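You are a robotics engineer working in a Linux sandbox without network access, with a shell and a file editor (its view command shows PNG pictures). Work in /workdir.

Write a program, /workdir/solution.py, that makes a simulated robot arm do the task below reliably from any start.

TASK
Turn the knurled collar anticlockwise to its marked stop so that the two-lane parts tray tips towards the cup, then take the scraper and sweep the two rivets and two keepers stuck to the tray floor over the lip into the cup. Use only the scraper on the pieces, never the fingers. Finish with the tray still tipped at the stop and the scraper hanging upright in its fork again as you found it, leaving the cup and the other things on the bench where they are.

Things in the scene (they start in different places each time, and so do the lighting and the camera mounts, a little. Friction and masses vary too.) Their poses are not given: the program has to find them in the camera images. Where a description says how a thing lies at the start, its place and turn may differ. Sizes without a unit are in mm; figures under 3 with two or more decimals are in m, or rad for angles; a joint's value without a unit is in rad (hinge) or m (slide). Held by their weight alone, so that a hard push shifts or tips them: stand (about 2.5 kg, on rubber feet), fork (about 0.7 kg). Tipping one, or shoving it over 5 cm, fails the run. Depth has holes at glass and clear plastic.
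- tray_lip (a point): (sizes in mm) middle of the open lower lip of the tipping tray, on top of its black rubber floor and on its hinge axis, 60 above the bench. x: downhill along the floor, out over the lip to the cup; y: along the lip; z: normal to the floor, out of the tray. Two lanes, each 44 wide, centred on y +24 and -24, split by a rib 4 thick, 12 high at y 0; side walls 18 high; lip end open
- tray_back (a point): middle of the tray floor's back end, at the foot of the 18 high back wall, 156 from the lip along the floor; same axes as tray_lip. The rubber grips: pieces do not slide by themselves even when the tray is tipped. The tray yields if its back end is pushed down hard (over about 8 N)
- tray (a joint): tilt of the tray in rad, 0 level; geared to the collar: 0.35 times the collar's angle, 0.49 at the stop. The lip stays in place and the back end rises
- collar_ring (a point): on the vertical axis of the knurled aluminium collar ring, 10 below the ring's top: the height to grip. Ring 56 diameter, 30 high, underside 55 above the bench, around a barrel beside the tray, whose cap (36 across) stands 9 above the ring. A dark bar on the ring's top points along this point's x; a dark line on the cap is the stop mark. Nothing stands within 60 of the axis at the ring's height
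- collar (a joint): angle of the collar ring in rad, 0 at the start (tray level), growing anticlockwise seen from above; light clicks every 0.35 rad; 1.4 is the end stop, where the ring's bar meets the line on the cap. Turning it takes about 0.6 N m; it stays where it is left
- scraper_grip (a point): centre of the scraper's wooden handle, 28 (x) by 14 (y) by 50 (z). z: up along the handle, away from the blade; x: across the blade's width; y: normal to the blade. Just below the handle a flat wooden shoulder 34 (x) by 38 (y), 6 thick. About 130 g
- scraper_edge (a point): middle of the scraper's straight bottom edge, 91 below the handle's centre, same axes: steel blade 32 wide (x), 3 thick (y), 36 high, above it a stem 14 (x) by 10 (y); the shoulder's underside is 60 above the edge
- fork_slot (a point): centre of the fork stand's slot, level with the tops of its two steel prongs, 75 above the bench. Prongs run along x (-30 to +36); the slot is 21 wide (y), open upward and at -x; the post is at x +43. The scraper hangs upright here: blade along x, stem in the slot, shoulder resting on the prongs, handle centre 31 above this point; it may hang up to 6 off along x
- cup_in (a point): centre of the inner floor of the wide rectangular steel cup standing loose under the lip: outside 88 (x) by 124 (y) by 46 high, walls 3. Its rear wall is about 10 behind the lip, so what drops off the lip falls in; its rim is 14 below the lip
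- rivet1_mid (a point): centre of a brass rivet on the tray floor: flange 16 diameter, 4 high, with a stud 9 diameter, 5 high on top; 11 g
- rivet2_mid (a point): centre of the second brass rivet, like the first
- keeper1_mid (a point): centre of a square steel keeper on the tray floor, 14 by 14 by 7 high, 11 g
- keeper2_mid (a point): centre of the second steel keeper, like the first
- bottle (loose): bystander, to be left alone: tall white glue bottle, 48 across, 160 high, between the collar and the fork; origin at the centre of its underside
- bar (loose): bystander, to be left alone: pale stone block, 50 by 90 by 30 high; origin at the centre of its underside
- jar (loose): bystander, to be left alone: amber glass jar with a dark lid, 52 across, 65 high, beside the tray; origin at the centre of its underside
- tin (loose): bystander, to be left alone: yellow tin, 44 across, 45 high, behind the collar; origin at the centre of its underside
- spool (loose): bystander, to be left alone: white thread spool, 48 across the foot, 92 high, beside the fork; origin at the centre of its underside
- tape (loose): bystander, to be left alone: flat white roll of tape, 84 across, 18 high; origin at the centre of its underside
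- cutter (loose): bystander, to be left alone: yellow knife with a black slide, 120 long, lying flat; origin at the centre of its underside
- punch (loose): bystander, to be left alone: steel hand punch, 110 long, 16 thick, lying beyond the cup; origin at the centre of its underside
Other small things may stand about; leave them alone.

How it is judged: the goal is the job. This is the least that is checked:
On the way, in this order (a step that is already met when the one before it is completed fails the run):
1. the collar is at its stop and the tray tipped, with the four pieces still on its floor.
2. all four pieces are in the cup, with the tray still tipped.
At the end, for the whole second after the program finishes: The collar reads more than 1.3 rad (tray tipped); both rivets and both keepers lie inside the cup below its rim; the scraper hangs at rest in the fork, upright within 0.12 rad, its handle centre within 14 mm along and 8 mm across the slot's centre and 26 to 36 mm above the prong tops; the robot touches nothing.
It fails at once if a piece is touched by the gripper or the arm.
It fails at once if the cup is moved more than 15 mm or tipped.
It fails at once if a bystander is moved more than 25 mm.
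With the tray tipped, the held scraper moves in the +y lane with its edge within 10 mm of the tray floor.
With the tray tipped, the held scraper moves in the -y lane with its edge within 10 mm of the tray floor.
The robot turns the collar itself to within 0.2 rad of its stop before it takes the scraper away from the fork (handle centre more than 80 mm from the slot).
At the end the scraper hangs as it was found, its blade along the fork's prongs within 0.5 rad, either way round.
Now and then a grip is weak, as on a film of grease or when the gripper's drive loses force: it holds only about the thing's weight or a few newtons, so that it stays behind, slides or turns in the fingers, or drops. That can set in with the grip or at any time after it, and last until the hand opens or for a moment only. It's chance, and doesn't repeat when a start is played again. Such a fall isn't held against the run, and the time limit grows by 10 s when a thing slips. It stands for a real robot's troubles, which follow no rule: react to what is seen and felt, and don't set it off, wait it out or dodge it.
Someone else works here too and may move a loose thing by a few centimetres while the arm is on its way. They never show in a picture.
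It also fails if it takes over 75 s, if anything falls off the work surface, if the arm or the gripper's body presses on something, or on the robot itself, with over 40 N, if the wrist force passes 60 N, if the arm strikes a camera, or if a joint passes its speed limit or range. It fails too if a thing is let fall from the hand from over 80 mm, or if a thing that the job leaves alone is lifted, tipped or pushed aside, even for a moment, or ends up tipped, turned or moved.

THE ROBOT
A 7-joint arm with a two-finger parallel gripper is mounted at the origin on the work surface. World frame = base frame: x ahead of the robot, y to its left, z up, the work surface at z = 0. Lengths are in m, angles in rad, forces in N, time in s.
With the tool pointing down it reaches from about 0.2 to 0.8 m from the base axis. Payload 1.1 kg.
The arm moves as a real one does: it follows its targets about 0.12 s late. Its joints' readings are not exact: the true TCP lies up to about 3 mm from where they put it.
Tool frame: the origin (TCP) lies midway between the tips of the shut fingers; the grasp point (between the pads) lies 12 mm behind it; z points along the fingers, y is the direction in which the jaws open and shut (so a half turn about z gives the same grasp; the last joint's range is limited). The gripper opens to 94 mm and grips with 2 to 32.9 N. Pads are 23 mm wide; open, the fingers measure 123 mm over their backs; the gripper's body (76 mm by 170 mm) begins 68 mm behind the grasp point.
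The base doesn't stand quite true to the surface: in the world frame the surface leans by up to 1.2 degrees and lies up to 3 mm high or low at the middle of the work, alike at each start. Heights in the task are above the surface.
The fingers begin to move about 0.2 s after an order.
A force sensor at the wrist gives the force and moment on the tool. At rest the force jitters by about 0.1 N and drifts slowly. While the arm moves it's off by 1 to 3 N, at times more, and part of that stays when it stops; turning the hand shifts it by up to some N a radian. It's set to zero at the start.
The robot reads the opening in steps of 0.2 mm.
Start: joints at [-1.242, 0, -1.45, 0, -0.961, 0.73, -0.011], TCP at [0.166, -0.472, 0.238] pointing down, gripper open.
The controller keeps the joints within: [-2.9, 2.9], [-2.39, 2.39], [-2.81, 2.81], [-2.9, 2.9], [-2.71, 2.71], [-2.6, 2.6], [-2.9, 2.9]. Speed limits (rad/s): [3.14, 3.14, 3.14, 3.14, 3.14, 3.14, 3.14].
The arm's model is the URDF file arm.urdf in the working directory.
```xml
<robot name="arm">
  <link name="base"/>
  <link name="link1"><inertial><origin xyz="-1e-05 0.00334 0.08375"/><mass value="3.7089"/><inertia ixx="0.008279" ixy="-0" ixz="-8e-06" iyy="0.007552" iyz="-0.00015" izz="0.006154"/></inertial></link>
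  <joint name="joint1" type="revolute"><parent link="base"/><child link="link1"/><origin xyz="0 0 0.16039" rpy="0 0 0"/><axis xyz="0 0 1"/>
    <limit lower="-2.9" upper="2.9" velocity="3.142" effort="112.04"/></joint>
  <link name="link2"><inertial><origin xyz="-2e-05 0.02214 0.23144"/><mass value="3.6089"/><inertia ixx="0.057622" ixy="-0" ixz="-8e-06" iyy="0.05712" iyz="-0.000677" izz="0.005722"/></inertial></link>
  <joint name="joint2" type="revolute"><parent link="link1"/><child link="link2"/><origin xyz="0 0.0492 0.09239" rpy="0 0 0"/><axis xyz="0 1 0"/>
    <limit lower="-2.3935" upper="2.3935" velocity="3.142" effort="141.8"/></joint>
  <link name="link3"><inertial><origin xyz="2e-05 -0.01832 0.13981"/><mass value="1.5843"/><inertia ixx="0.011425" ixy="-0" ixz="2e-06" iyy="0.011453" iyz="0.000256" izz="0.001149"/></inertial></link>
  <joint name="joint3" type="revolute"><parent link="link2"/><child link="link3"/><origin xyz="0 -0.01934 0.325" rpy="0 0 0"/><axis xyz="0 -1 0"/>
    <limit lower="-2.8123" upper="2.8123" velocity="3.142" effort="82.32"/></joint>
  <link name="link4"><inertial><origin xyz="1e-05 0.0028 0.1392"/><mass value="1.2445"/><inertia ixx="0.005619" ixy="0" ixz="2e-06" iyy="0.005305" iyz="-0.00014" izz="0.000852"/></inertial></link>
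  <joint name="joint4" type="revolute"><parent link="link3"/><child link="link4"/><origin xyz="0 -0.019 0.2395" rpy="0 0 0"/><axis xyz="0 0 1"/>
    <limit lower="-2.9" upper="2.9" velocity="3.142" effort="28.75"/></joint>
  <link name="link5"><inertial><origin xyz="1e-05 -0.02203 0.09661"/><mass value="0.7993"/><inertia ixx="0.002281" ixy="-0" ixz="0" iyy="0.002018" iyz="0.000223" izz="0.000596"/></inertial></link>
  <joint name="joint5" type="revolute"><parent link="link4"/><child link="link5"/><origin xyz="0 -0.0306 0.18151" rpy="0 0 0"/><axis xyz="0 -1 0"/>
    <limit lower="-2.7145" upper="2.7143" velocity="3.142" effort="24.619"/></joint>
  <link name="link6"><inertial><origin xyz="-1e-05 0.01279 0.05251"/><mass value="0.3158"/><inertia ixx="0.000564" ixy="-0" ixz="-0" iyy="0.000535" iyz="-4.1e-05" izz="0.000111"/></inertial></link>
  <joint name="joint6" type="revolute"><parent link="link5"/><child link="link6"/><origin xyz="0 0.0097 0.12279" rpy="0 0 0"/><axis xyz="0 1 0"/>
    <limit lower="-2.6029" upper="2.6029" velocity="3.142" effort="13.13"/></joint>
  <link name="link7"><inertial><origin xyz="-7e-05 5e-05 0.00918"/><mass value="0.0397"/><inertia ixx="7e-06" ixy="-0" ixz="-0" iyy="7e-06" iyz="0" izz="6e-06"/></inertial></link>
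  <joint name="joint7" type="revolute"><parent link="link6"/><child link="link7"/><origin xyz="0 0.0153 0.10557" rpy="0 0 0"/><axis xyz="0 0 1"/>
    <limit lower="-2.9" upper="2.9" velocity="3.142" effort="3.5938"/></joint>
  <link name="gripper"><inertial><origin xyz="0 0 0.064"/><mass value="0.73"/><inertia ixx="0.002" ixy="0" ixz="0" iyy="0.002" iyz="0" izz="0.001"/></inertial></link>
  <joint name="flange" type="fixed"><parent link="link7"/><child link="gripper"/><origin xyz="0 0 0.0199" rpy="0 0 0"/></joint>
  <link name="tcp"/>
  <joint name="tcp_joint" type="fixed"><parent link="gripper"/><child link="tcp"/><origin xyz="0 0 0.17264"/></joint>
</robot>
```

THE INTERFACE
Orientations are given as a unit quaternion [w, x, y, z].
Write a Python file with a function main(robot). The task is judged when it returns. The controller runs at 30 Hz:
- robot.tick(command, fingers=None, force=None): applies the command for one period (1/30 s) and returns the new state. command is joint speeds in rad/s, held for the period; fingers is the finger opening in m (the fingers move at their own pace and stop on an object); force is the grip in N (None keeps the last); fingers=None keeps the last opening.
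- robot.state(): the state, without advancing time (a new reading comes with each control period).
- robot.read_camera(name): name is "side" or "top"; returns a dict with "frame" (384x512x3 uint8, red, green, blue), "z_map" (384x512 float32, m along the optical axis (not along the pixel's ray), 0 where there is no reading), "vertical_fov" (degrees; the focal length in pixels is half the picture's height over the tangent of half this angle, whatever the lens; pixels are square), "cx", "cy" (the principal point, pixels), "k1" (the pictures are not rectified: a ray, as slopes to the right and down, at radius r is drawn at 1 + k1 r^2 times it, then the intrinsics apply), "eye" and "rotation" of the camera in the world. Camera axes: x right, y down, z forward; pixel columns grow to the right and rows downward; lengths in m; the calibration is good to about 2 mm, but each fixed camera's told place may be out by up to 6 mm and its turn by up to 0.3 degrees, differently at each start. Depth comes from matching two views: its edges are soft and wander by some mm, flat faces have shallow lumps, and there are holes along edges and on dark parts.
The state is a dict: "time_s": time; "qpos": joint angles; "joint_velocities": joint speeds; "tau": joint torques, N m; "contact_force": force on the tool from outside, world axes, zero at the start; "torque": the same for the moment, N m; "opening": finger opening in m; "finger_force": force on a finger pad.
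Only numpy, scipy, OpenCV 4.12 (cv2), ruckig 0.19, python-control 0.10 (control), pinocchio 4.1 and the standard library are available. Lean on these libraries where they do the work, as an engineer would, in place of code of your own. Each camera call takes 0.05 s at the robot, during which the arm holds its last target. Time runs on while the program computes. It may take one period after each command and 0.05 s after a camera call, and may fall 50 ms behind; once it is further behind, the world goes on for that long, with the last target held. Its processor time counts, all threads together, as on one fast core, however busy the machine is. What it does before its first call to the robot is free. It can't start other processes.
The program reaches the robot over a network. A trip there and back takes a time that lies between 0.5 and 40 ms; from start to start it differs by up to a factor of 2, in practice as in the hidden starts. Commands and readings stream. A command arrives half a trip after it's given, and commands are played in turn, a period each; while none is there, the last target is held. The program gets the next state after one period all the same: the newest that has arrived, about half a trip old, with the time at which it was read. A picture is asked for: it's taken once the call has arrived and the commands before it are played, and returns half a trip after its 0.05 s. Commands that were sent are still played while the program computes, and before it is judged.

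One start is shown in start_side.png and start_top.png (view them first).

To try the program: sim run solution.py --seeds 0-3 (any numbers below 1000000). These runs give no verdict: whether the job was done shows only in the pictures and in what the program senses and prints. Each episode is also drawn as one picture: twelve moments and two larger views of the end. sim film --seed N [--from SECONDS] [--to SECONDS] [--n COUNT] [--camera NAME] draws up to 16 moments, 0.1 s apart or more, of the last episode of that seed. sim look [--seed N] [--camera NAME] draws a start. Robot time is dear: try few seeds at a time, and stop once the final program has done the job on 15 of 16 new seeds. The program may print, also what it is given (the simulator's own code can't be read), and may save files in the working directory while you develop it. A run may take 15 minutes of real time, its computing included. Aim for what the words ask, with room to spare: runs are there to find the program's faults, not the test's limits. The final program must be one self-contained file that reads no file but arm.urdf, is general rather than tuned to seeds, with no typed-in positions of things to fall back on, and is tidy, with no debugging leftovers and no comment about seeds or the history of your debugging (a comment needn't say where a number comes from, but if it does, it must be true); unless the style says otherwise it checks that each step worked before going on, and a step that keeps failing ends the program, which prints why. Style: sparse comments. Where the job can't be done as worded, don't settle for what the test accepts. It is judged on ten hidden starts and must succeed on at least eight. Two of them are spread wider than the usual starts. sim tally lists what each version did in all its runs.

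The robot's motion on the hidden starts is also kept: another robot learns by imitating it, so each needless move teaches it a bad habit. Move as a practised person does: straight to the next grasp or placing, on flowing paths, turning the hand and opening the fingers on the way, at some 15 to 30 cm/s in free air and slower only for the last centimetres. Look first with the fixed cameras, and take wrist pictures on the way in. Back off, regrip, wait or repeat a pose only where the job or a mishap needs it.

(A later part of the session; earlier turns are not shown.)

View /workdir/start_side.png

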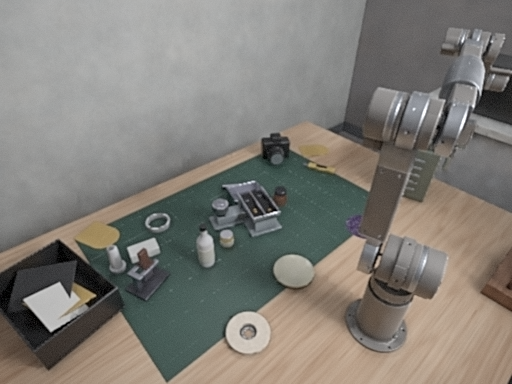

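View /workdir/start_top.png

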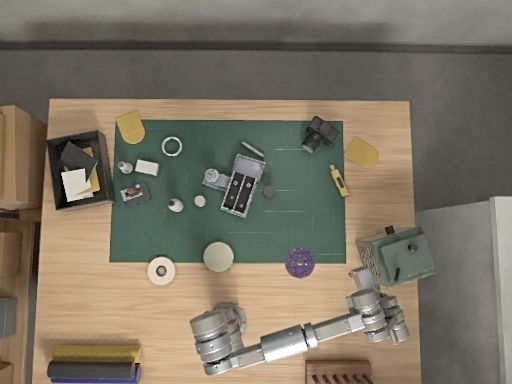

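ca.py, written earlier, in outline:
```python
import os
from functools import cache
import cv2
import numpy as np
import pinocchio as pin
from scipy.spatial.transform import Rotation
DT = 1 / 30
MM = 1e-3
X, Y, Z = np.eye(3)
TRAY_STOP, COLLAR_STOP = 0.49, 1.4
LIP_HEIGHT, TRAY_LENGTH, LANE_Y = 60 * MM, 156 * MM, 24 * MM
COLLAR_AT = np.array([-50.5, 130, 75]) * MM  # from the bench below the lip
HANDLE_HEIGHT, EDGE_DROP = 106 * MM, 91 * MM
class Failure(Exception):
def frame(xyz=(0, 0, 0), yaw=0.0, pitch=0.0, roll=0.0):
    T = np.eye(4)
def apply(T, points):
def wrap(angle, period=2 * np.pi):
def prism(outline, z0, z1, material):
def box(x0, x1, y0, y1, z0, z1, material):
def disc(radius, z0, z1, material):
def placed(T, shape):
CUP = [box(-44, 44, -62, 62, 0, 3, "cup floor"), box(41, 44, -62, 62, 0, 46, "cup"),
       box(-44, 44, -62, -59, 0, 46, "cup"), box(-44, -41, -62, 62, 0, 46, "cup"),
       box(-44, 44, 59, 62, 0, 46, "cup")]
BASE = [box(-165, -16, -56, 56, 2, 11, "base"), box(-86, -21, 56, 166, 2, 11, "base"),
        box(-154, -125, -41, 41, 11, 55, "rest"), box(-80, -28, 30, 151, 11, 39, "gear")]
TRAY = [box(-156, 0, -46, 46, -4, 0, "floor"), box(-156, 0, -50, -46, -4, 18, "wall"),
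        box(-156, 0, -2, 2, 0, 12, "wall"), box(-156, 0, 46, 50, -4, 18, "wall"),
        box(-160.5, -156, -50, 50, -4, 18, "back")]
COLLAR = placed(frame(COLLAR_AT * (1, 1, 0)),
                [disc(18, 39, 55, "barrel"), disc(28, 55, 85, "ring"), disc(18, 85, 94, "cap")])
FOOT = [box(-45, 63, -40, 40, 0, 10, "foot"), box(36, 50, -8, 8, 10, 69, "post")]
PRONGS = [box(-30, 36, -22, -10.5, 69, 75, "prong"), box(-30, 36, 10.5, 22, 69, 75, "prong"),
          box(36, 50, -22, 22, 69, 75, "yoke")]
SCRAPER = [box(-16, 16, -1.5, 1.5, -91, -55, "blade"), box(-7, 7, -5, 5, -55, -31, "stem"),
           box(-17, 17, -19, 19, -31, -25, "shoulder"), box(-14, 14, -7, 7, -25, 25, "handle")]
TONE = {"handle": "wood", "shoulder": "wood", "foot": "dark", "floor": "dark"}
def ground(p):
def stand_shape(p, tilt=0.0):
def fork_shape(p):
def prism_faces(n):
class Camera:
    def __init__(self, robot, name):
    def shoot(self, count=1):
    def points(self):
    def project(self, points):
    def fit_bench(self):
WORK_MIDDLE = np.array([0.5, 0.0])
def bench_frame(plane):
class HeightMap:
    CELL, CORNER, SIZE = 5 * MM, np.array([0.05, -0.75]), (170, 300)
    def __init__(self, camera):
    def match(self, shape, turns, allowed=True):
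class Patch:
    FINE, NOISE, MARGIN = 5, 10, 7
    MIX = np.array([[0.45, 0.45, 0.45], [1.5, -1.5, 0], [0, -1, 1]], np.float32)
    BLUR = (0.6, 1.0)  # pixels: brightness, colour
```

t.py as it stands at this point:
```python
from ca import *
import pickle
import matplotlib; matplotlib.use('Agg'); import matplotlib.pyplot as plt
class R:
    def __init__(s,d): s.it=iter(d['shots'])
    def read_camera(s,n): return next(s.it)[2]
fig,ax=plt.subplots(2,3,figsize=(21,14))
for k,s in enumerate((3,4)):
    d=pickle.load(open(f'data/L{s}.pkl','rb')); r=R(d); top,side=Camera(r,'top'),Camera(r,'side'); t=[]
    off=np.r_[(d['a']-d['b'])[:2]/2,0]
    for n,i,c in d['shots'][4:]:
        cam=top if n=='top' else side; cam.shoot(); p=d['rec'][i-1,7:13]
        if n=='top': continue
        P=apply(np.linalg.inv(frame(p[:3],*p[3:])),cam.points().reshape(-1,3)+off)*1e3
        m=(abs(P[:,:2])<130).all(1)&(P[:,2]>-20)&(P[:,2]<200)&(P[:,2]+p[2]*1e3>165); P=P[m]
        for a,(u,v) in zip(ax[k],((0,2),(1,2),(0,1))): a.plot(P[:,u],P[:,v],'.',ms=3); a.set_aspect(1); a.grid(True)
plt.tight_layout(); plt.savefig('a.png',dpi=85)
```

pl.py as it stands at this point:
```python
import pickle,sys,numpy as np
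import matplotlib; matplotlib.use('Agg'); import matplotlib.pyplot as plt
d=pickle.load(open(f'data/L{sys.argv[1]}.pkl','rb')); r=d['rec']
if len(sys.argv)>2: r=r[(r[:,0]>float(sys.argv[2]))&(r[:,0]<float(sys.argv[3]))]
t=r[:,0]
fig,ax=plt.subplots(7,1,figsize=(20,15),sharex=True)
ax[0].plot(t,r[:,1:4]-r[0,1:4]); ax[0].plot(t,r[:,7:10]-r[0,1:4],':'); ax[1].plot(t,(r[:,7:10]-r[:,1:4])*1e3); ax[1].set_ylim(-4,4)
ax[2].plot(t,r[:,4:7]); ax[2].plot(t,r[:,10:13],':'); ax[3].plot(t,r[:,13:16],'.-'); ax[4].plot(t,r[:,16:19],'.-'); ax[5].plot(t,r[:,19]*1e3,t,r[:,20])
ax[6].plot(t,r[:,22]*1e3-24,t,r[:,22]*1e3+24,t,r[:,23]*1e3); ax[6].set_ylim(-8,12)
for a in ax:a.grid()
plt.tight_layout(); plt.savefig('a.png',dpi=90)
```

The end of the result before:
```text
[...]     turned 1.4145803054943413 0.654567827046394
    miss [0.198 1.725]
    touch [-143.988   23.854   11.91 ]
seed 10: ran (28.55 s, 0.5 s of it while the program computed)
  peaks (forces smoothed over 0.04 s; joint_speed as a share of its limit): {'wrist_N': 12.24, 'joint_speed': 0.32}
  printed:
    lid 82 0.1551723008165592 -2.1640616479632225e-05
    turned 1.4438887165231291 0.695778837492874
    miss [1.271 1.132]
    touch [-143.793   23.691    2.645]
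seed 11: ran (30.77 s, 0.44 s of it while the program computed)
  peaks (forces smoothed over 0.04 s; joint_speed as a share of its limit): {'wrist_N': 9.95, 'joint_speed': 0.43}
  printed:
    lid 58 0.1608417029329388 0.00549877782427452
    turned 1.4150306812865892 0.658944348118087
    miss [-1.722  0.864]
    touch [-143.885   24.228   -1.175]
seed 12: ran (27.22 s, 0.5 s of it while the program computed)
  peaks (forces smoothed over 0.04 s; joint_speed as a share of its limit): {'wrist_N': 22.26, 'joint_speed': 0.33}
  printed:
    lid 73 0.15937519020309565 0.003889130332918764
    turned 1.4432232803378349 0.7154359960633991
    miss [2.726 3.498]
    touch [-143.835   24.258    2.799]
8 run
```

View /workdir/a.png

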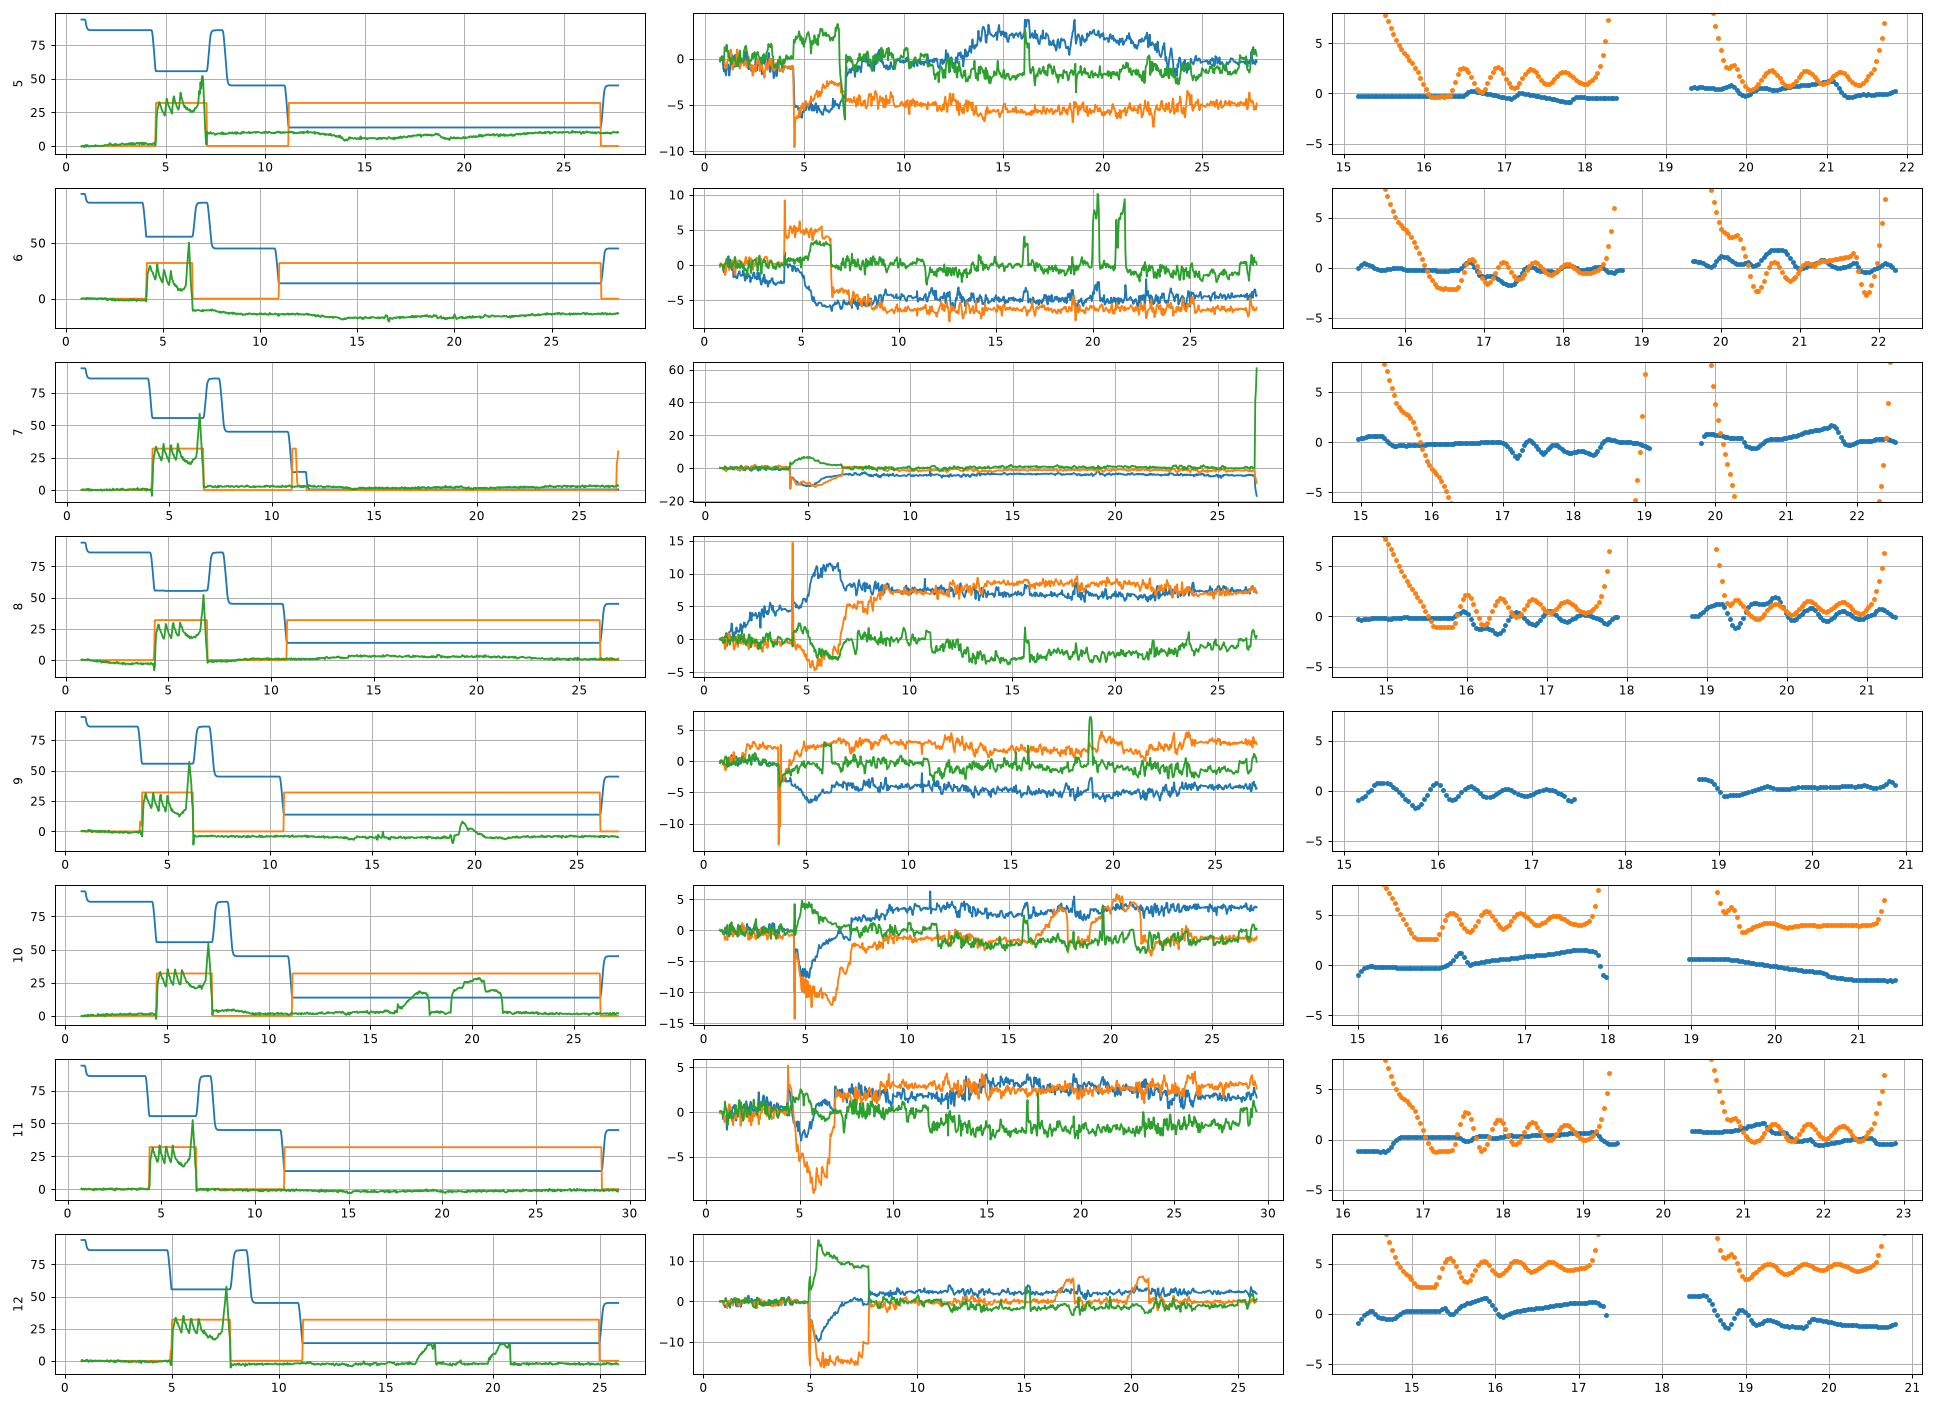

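```bash
cd /workdir; cat core.py armx.py > ca.py; cat > lg.py <<'E'
from ca import *
import pickle,sys
np.set_printoptions(precision=1,suppress=True,linewidth=200)
class R:
    def __init__(s,d): s.it=iter(d['shots'])
    def read_camera(s,n): return next(s.it)[2]
def opn(s):
    d=pickle.load(open(f'data/L{s}.pkl','rb')); r=R(d); top,side=Camera(r,'top'),Camera(r,'side')
    top.pose,side.pose=d['poses']['top'],d['poses']['side']
    return d,top,side
def use(cam,shot): cam.rgb=shot[2]['frame'].astype(np.float32); cam.depth=np.where(shot[2]['z_map']>0,shot[2]['z_map'],np.nan)
def crop(cam,P,w,h,k): return cv2.resize(cv2.getRectSubPix(cam.rgb,(w,h),np.round(cam.project(P))+.5),None,fx=k,fy=k,interpolation=cv2.INTER_LANCZOS4)
def out(fn,rows): cv2.imwrite(fn,np.uint8(((np.vstack([np.hstack(r) for r in rows])[...,::-1].clip(0)/255)**.75*280).clip(0,255)))
E
cat > t.py <<'E'
from lg import *
rows=[]
for s in (5,6,8,9,10,11,12):
    d,top,side=opn(s); st=d['job']['stand']; steps=np.array([MM,MM,.01]); c=apply(ground(st),(-.04,.02,.06))
    a,_=fit(top,stand_shape,st,steps); b,_=fit(side,stand_shape,st,steps); T=[x for x in d['shots'][4:] if x[0]=='top']; S=[x for x in d['shots'][4:] if x[0]=='side']
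    row=[crop(top,c,70,70,4)]; o=[]
    for t in T[1:]:
        use(top,t); a2,_=fit(top,lambda p:stand_shape(p,.49),a,steps,rounds=15); o.append((a2-a)*[1e3,1e3,57.3]); row.append(crop(top,c,70,70,4))
    print(s,(a-st)*[1e3,1e3,57.3],(b-st)*[1e3,1e3,57.3],*o,(d['dbg']['fork_side']-d['dbg']['fork_top'])*[1e3,1e3,57.3,1e3])
    for t in S[1:4]:
        use(side,t); row.append(crop(side,d['rec'][t[1]-1,7:10]-.04*Z,70,70,4))
    rows.append(row)
out('a.png',rows)
E
python t.py
```

View /workdir/a.png

```text
5 [-0.8 -0.2 -0.3] [ 0.7 -0.   0.3] [-0.1 -0.1  0. ] [-0.1 -0.1  0. ] [ 0.6 -1.4 -0.2 -0.7]
6 [0.1 0.1 0. ] [-0.2  0.5  0.1] [-0.8  0.3  0.4] [0.3 0.6 0.8] [ 2.1  2.  -0.3 -2. ]
8 [0.2 0.2 0. ] [ 0.2 -0.1  0. ] [-1.   0.6  0.2] [-0.7  0.5  0.2] [-3.6 -3.1 -0.2  2.3]
9 [-0.1  0.1  0. ] [0.4 0.3 0.2] [ 1.5  3.  -0.6] [ 0.9  3.2 -0.5] [-8.4 -0.5 -0.6  0.2]
10 [-1.  -0.1 -0.4] [0.7 0.4 0.4] [3.8 4.6 1.4] [3.7 4.6 1.3] [-6.   1.4 -1.2 -0.9]
11 [-0.4  0.  -0.1] [0.3 0.1 0.1] [-0.3  0.1 -0.1] [0.2 0.7 0.1] [ 0.1  1.1  1.1 -1.1]
12 [-0.7 -0.  -0.3] [0.9 0.3 0.4] [3.8 7.  1.3] [3.7 6.8 1.3] [-4.7  1.  -0.1 -1.5]
```

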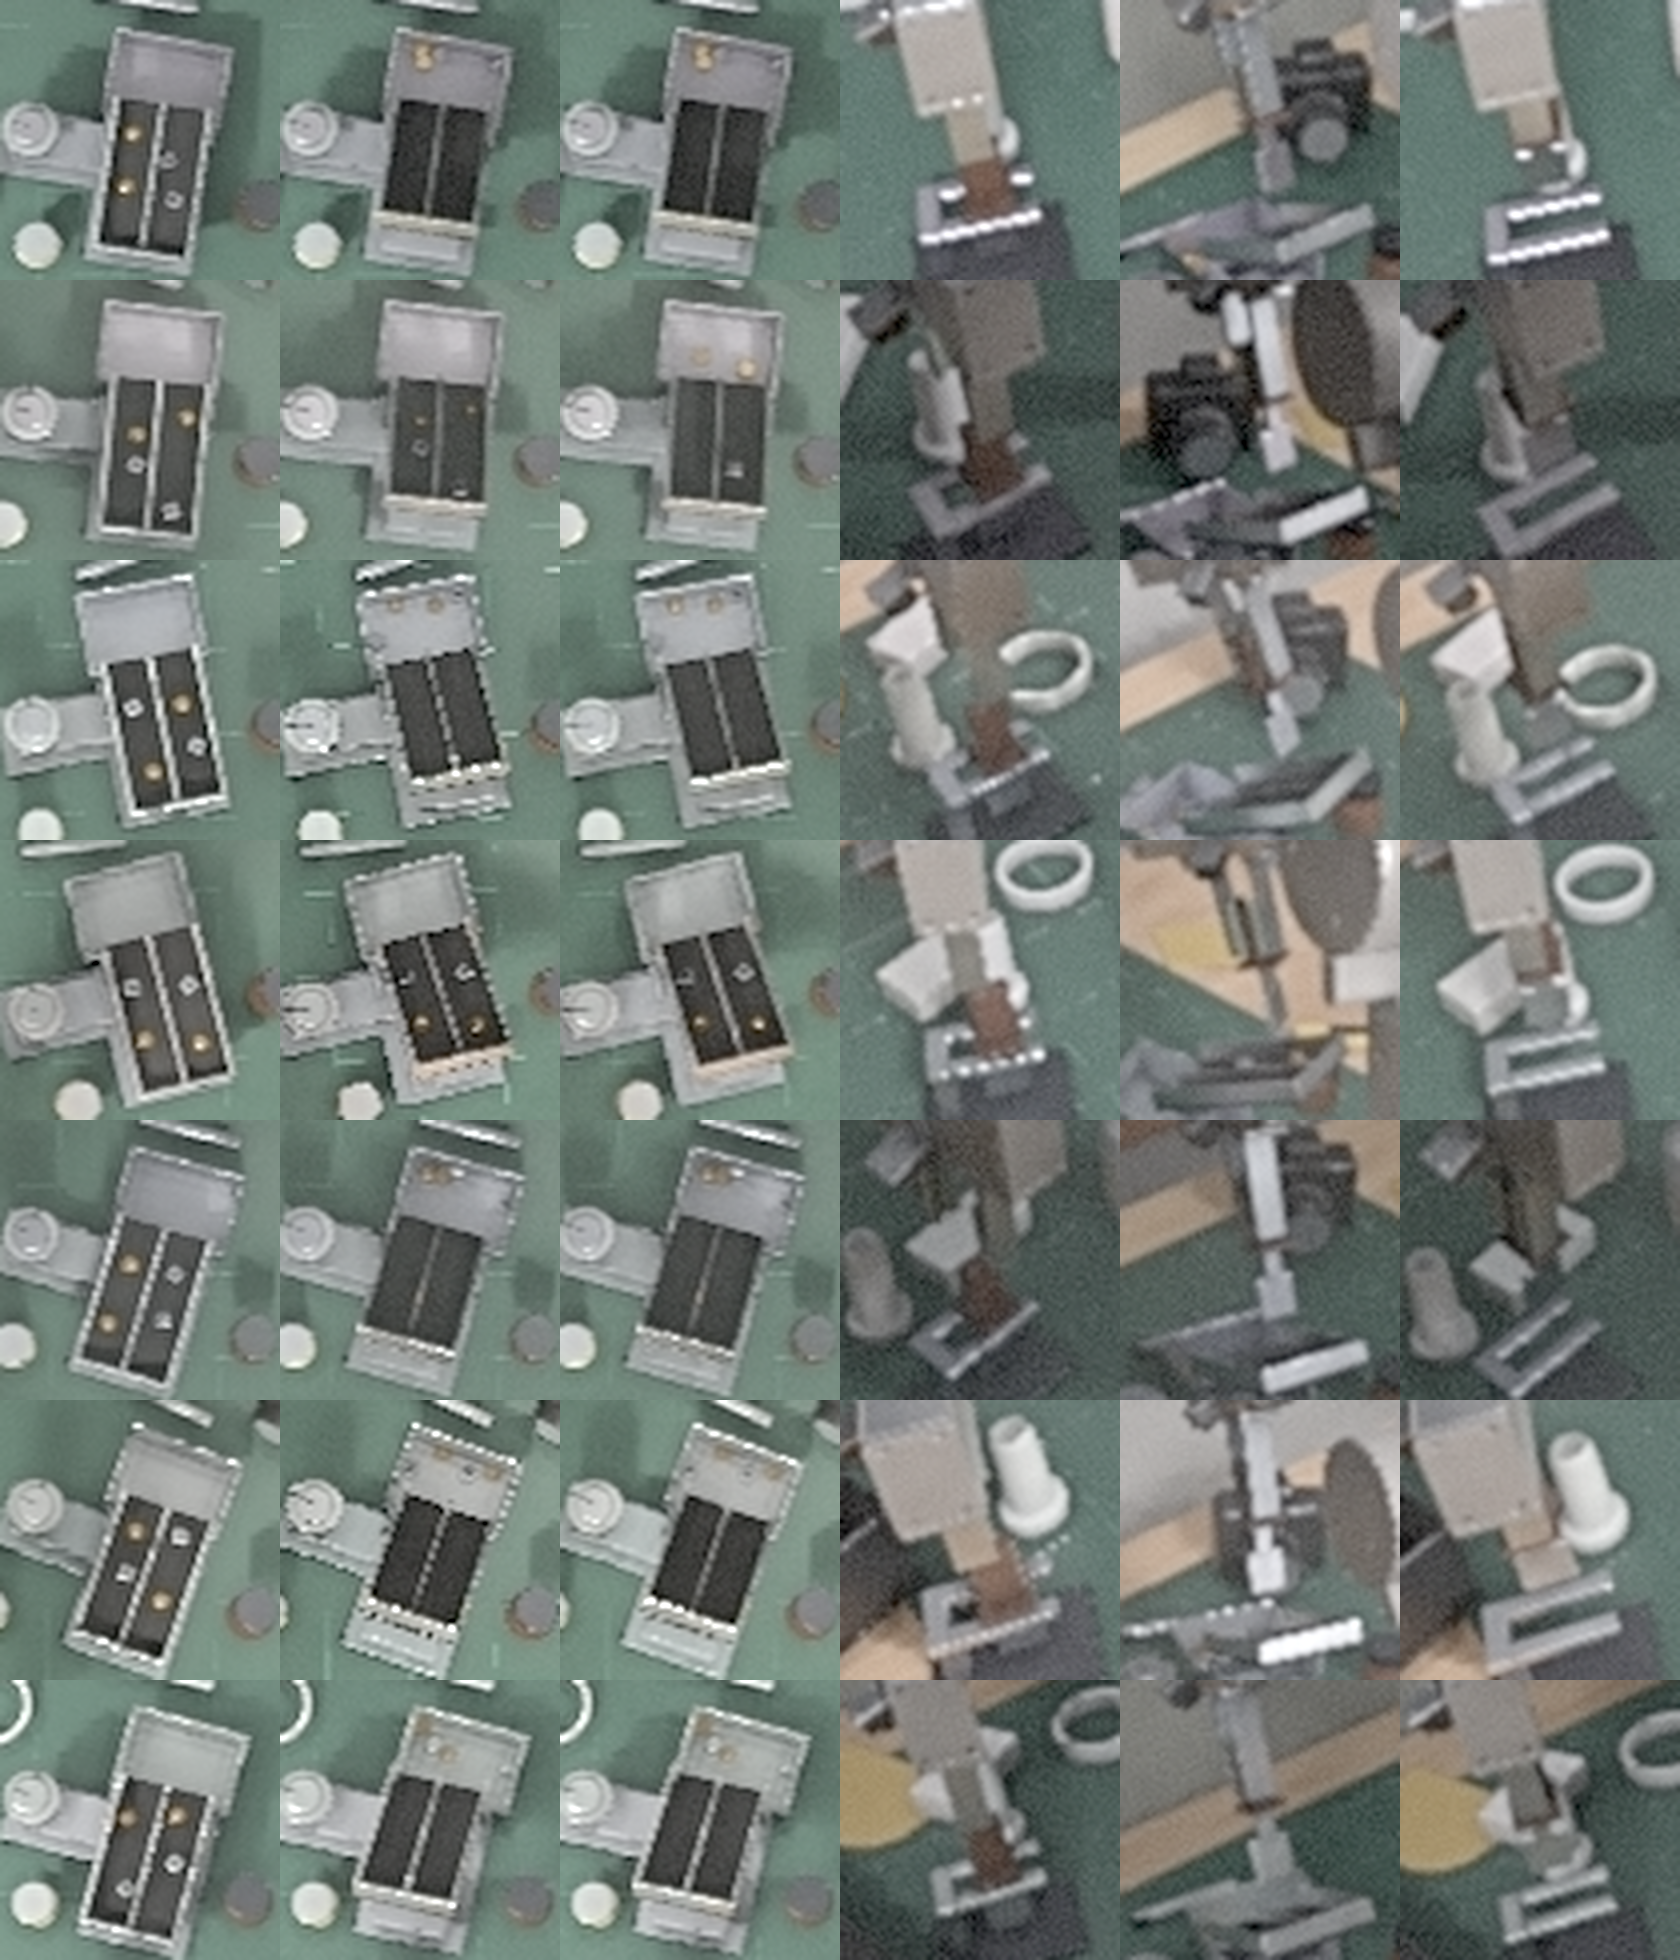

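```bash
cd /workdir; sim film --seed 8 --from 4 --to 9 --n 16 --camera side; python pl.py 8 3.8 8; cat > t.py <<'E'
from lg import *
rows=[]
for s in (3,4,5,6,8,9,10):
    d,top,side=opn(s); st=d['job']['stand'];  c=apply(ground(st),(-.04,.02,.06)); row=[]
    print([(x[0],x[1]) for x in d['shots']])
    for t in d['shots'][4:9]:
        cam=top if t[0]=='top' else side; use(cam,t); row.append(crop(cam,c,70,60,4))
    rows.append(row)
out('b.png',rows)
E
python t.py
```

View /workdir/a.png

View /workdir/b.png

```text
picture: /workdir/pics/part_1_8.png
[('top', 0), ('top', 0), ('side', 0), ('side', 0), ('side', 89), ('top', 172), ('side', 240), ('top', 240), ('side', 371), ('side', 680), ('top', 680), ('side', 760)]
[('top', 0), ('top', 0), ('side', 0), ('side', 0), ('side', 101), ('top', 182), ('side', 253), ('top', 253), ('side', 384), ('side', 689), ('top', 689), ('side', 769)]
[('top', 0), ('top', 0), ('side', 0), ('side', 0), ('side', 98), ('top', 182), ('side', 262), ('top', 262), ('side', 402), ('side', 717), ('top', 717), ('side', 795)]
[('top', 0), ('top', 0), ('side', 0), ('side', 0), ('side', 87), ('top', 165), ('side', 256), ('top', 256), ('side', 409), ('side', 739), ('top', 739), ('side', 817)]
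[('top', 0), ('top', 0), ('side', 0), ('side', 0), ('side', 93), ('top', 177), ('side', 250), ('top', 250), ('side', 386), ('side', 692), ('top', 692), ('side', 770)]
[('top', 0), ('top', 0), ('side', 0), ('side', 0), ('side', 75), ('top', 157), ('side', 247), ('top', 247), ('side', 400), ('side', 696), ('top', 696), ('side', 774)]
[('top', 0), ('top', 0), ('side', 0), ('side', 0), ('side', 97), ('top', 186), ('side', 261), ('top', 261), ('side', 396), ('side', 700), ('top', 700), ('side', 778)]
```

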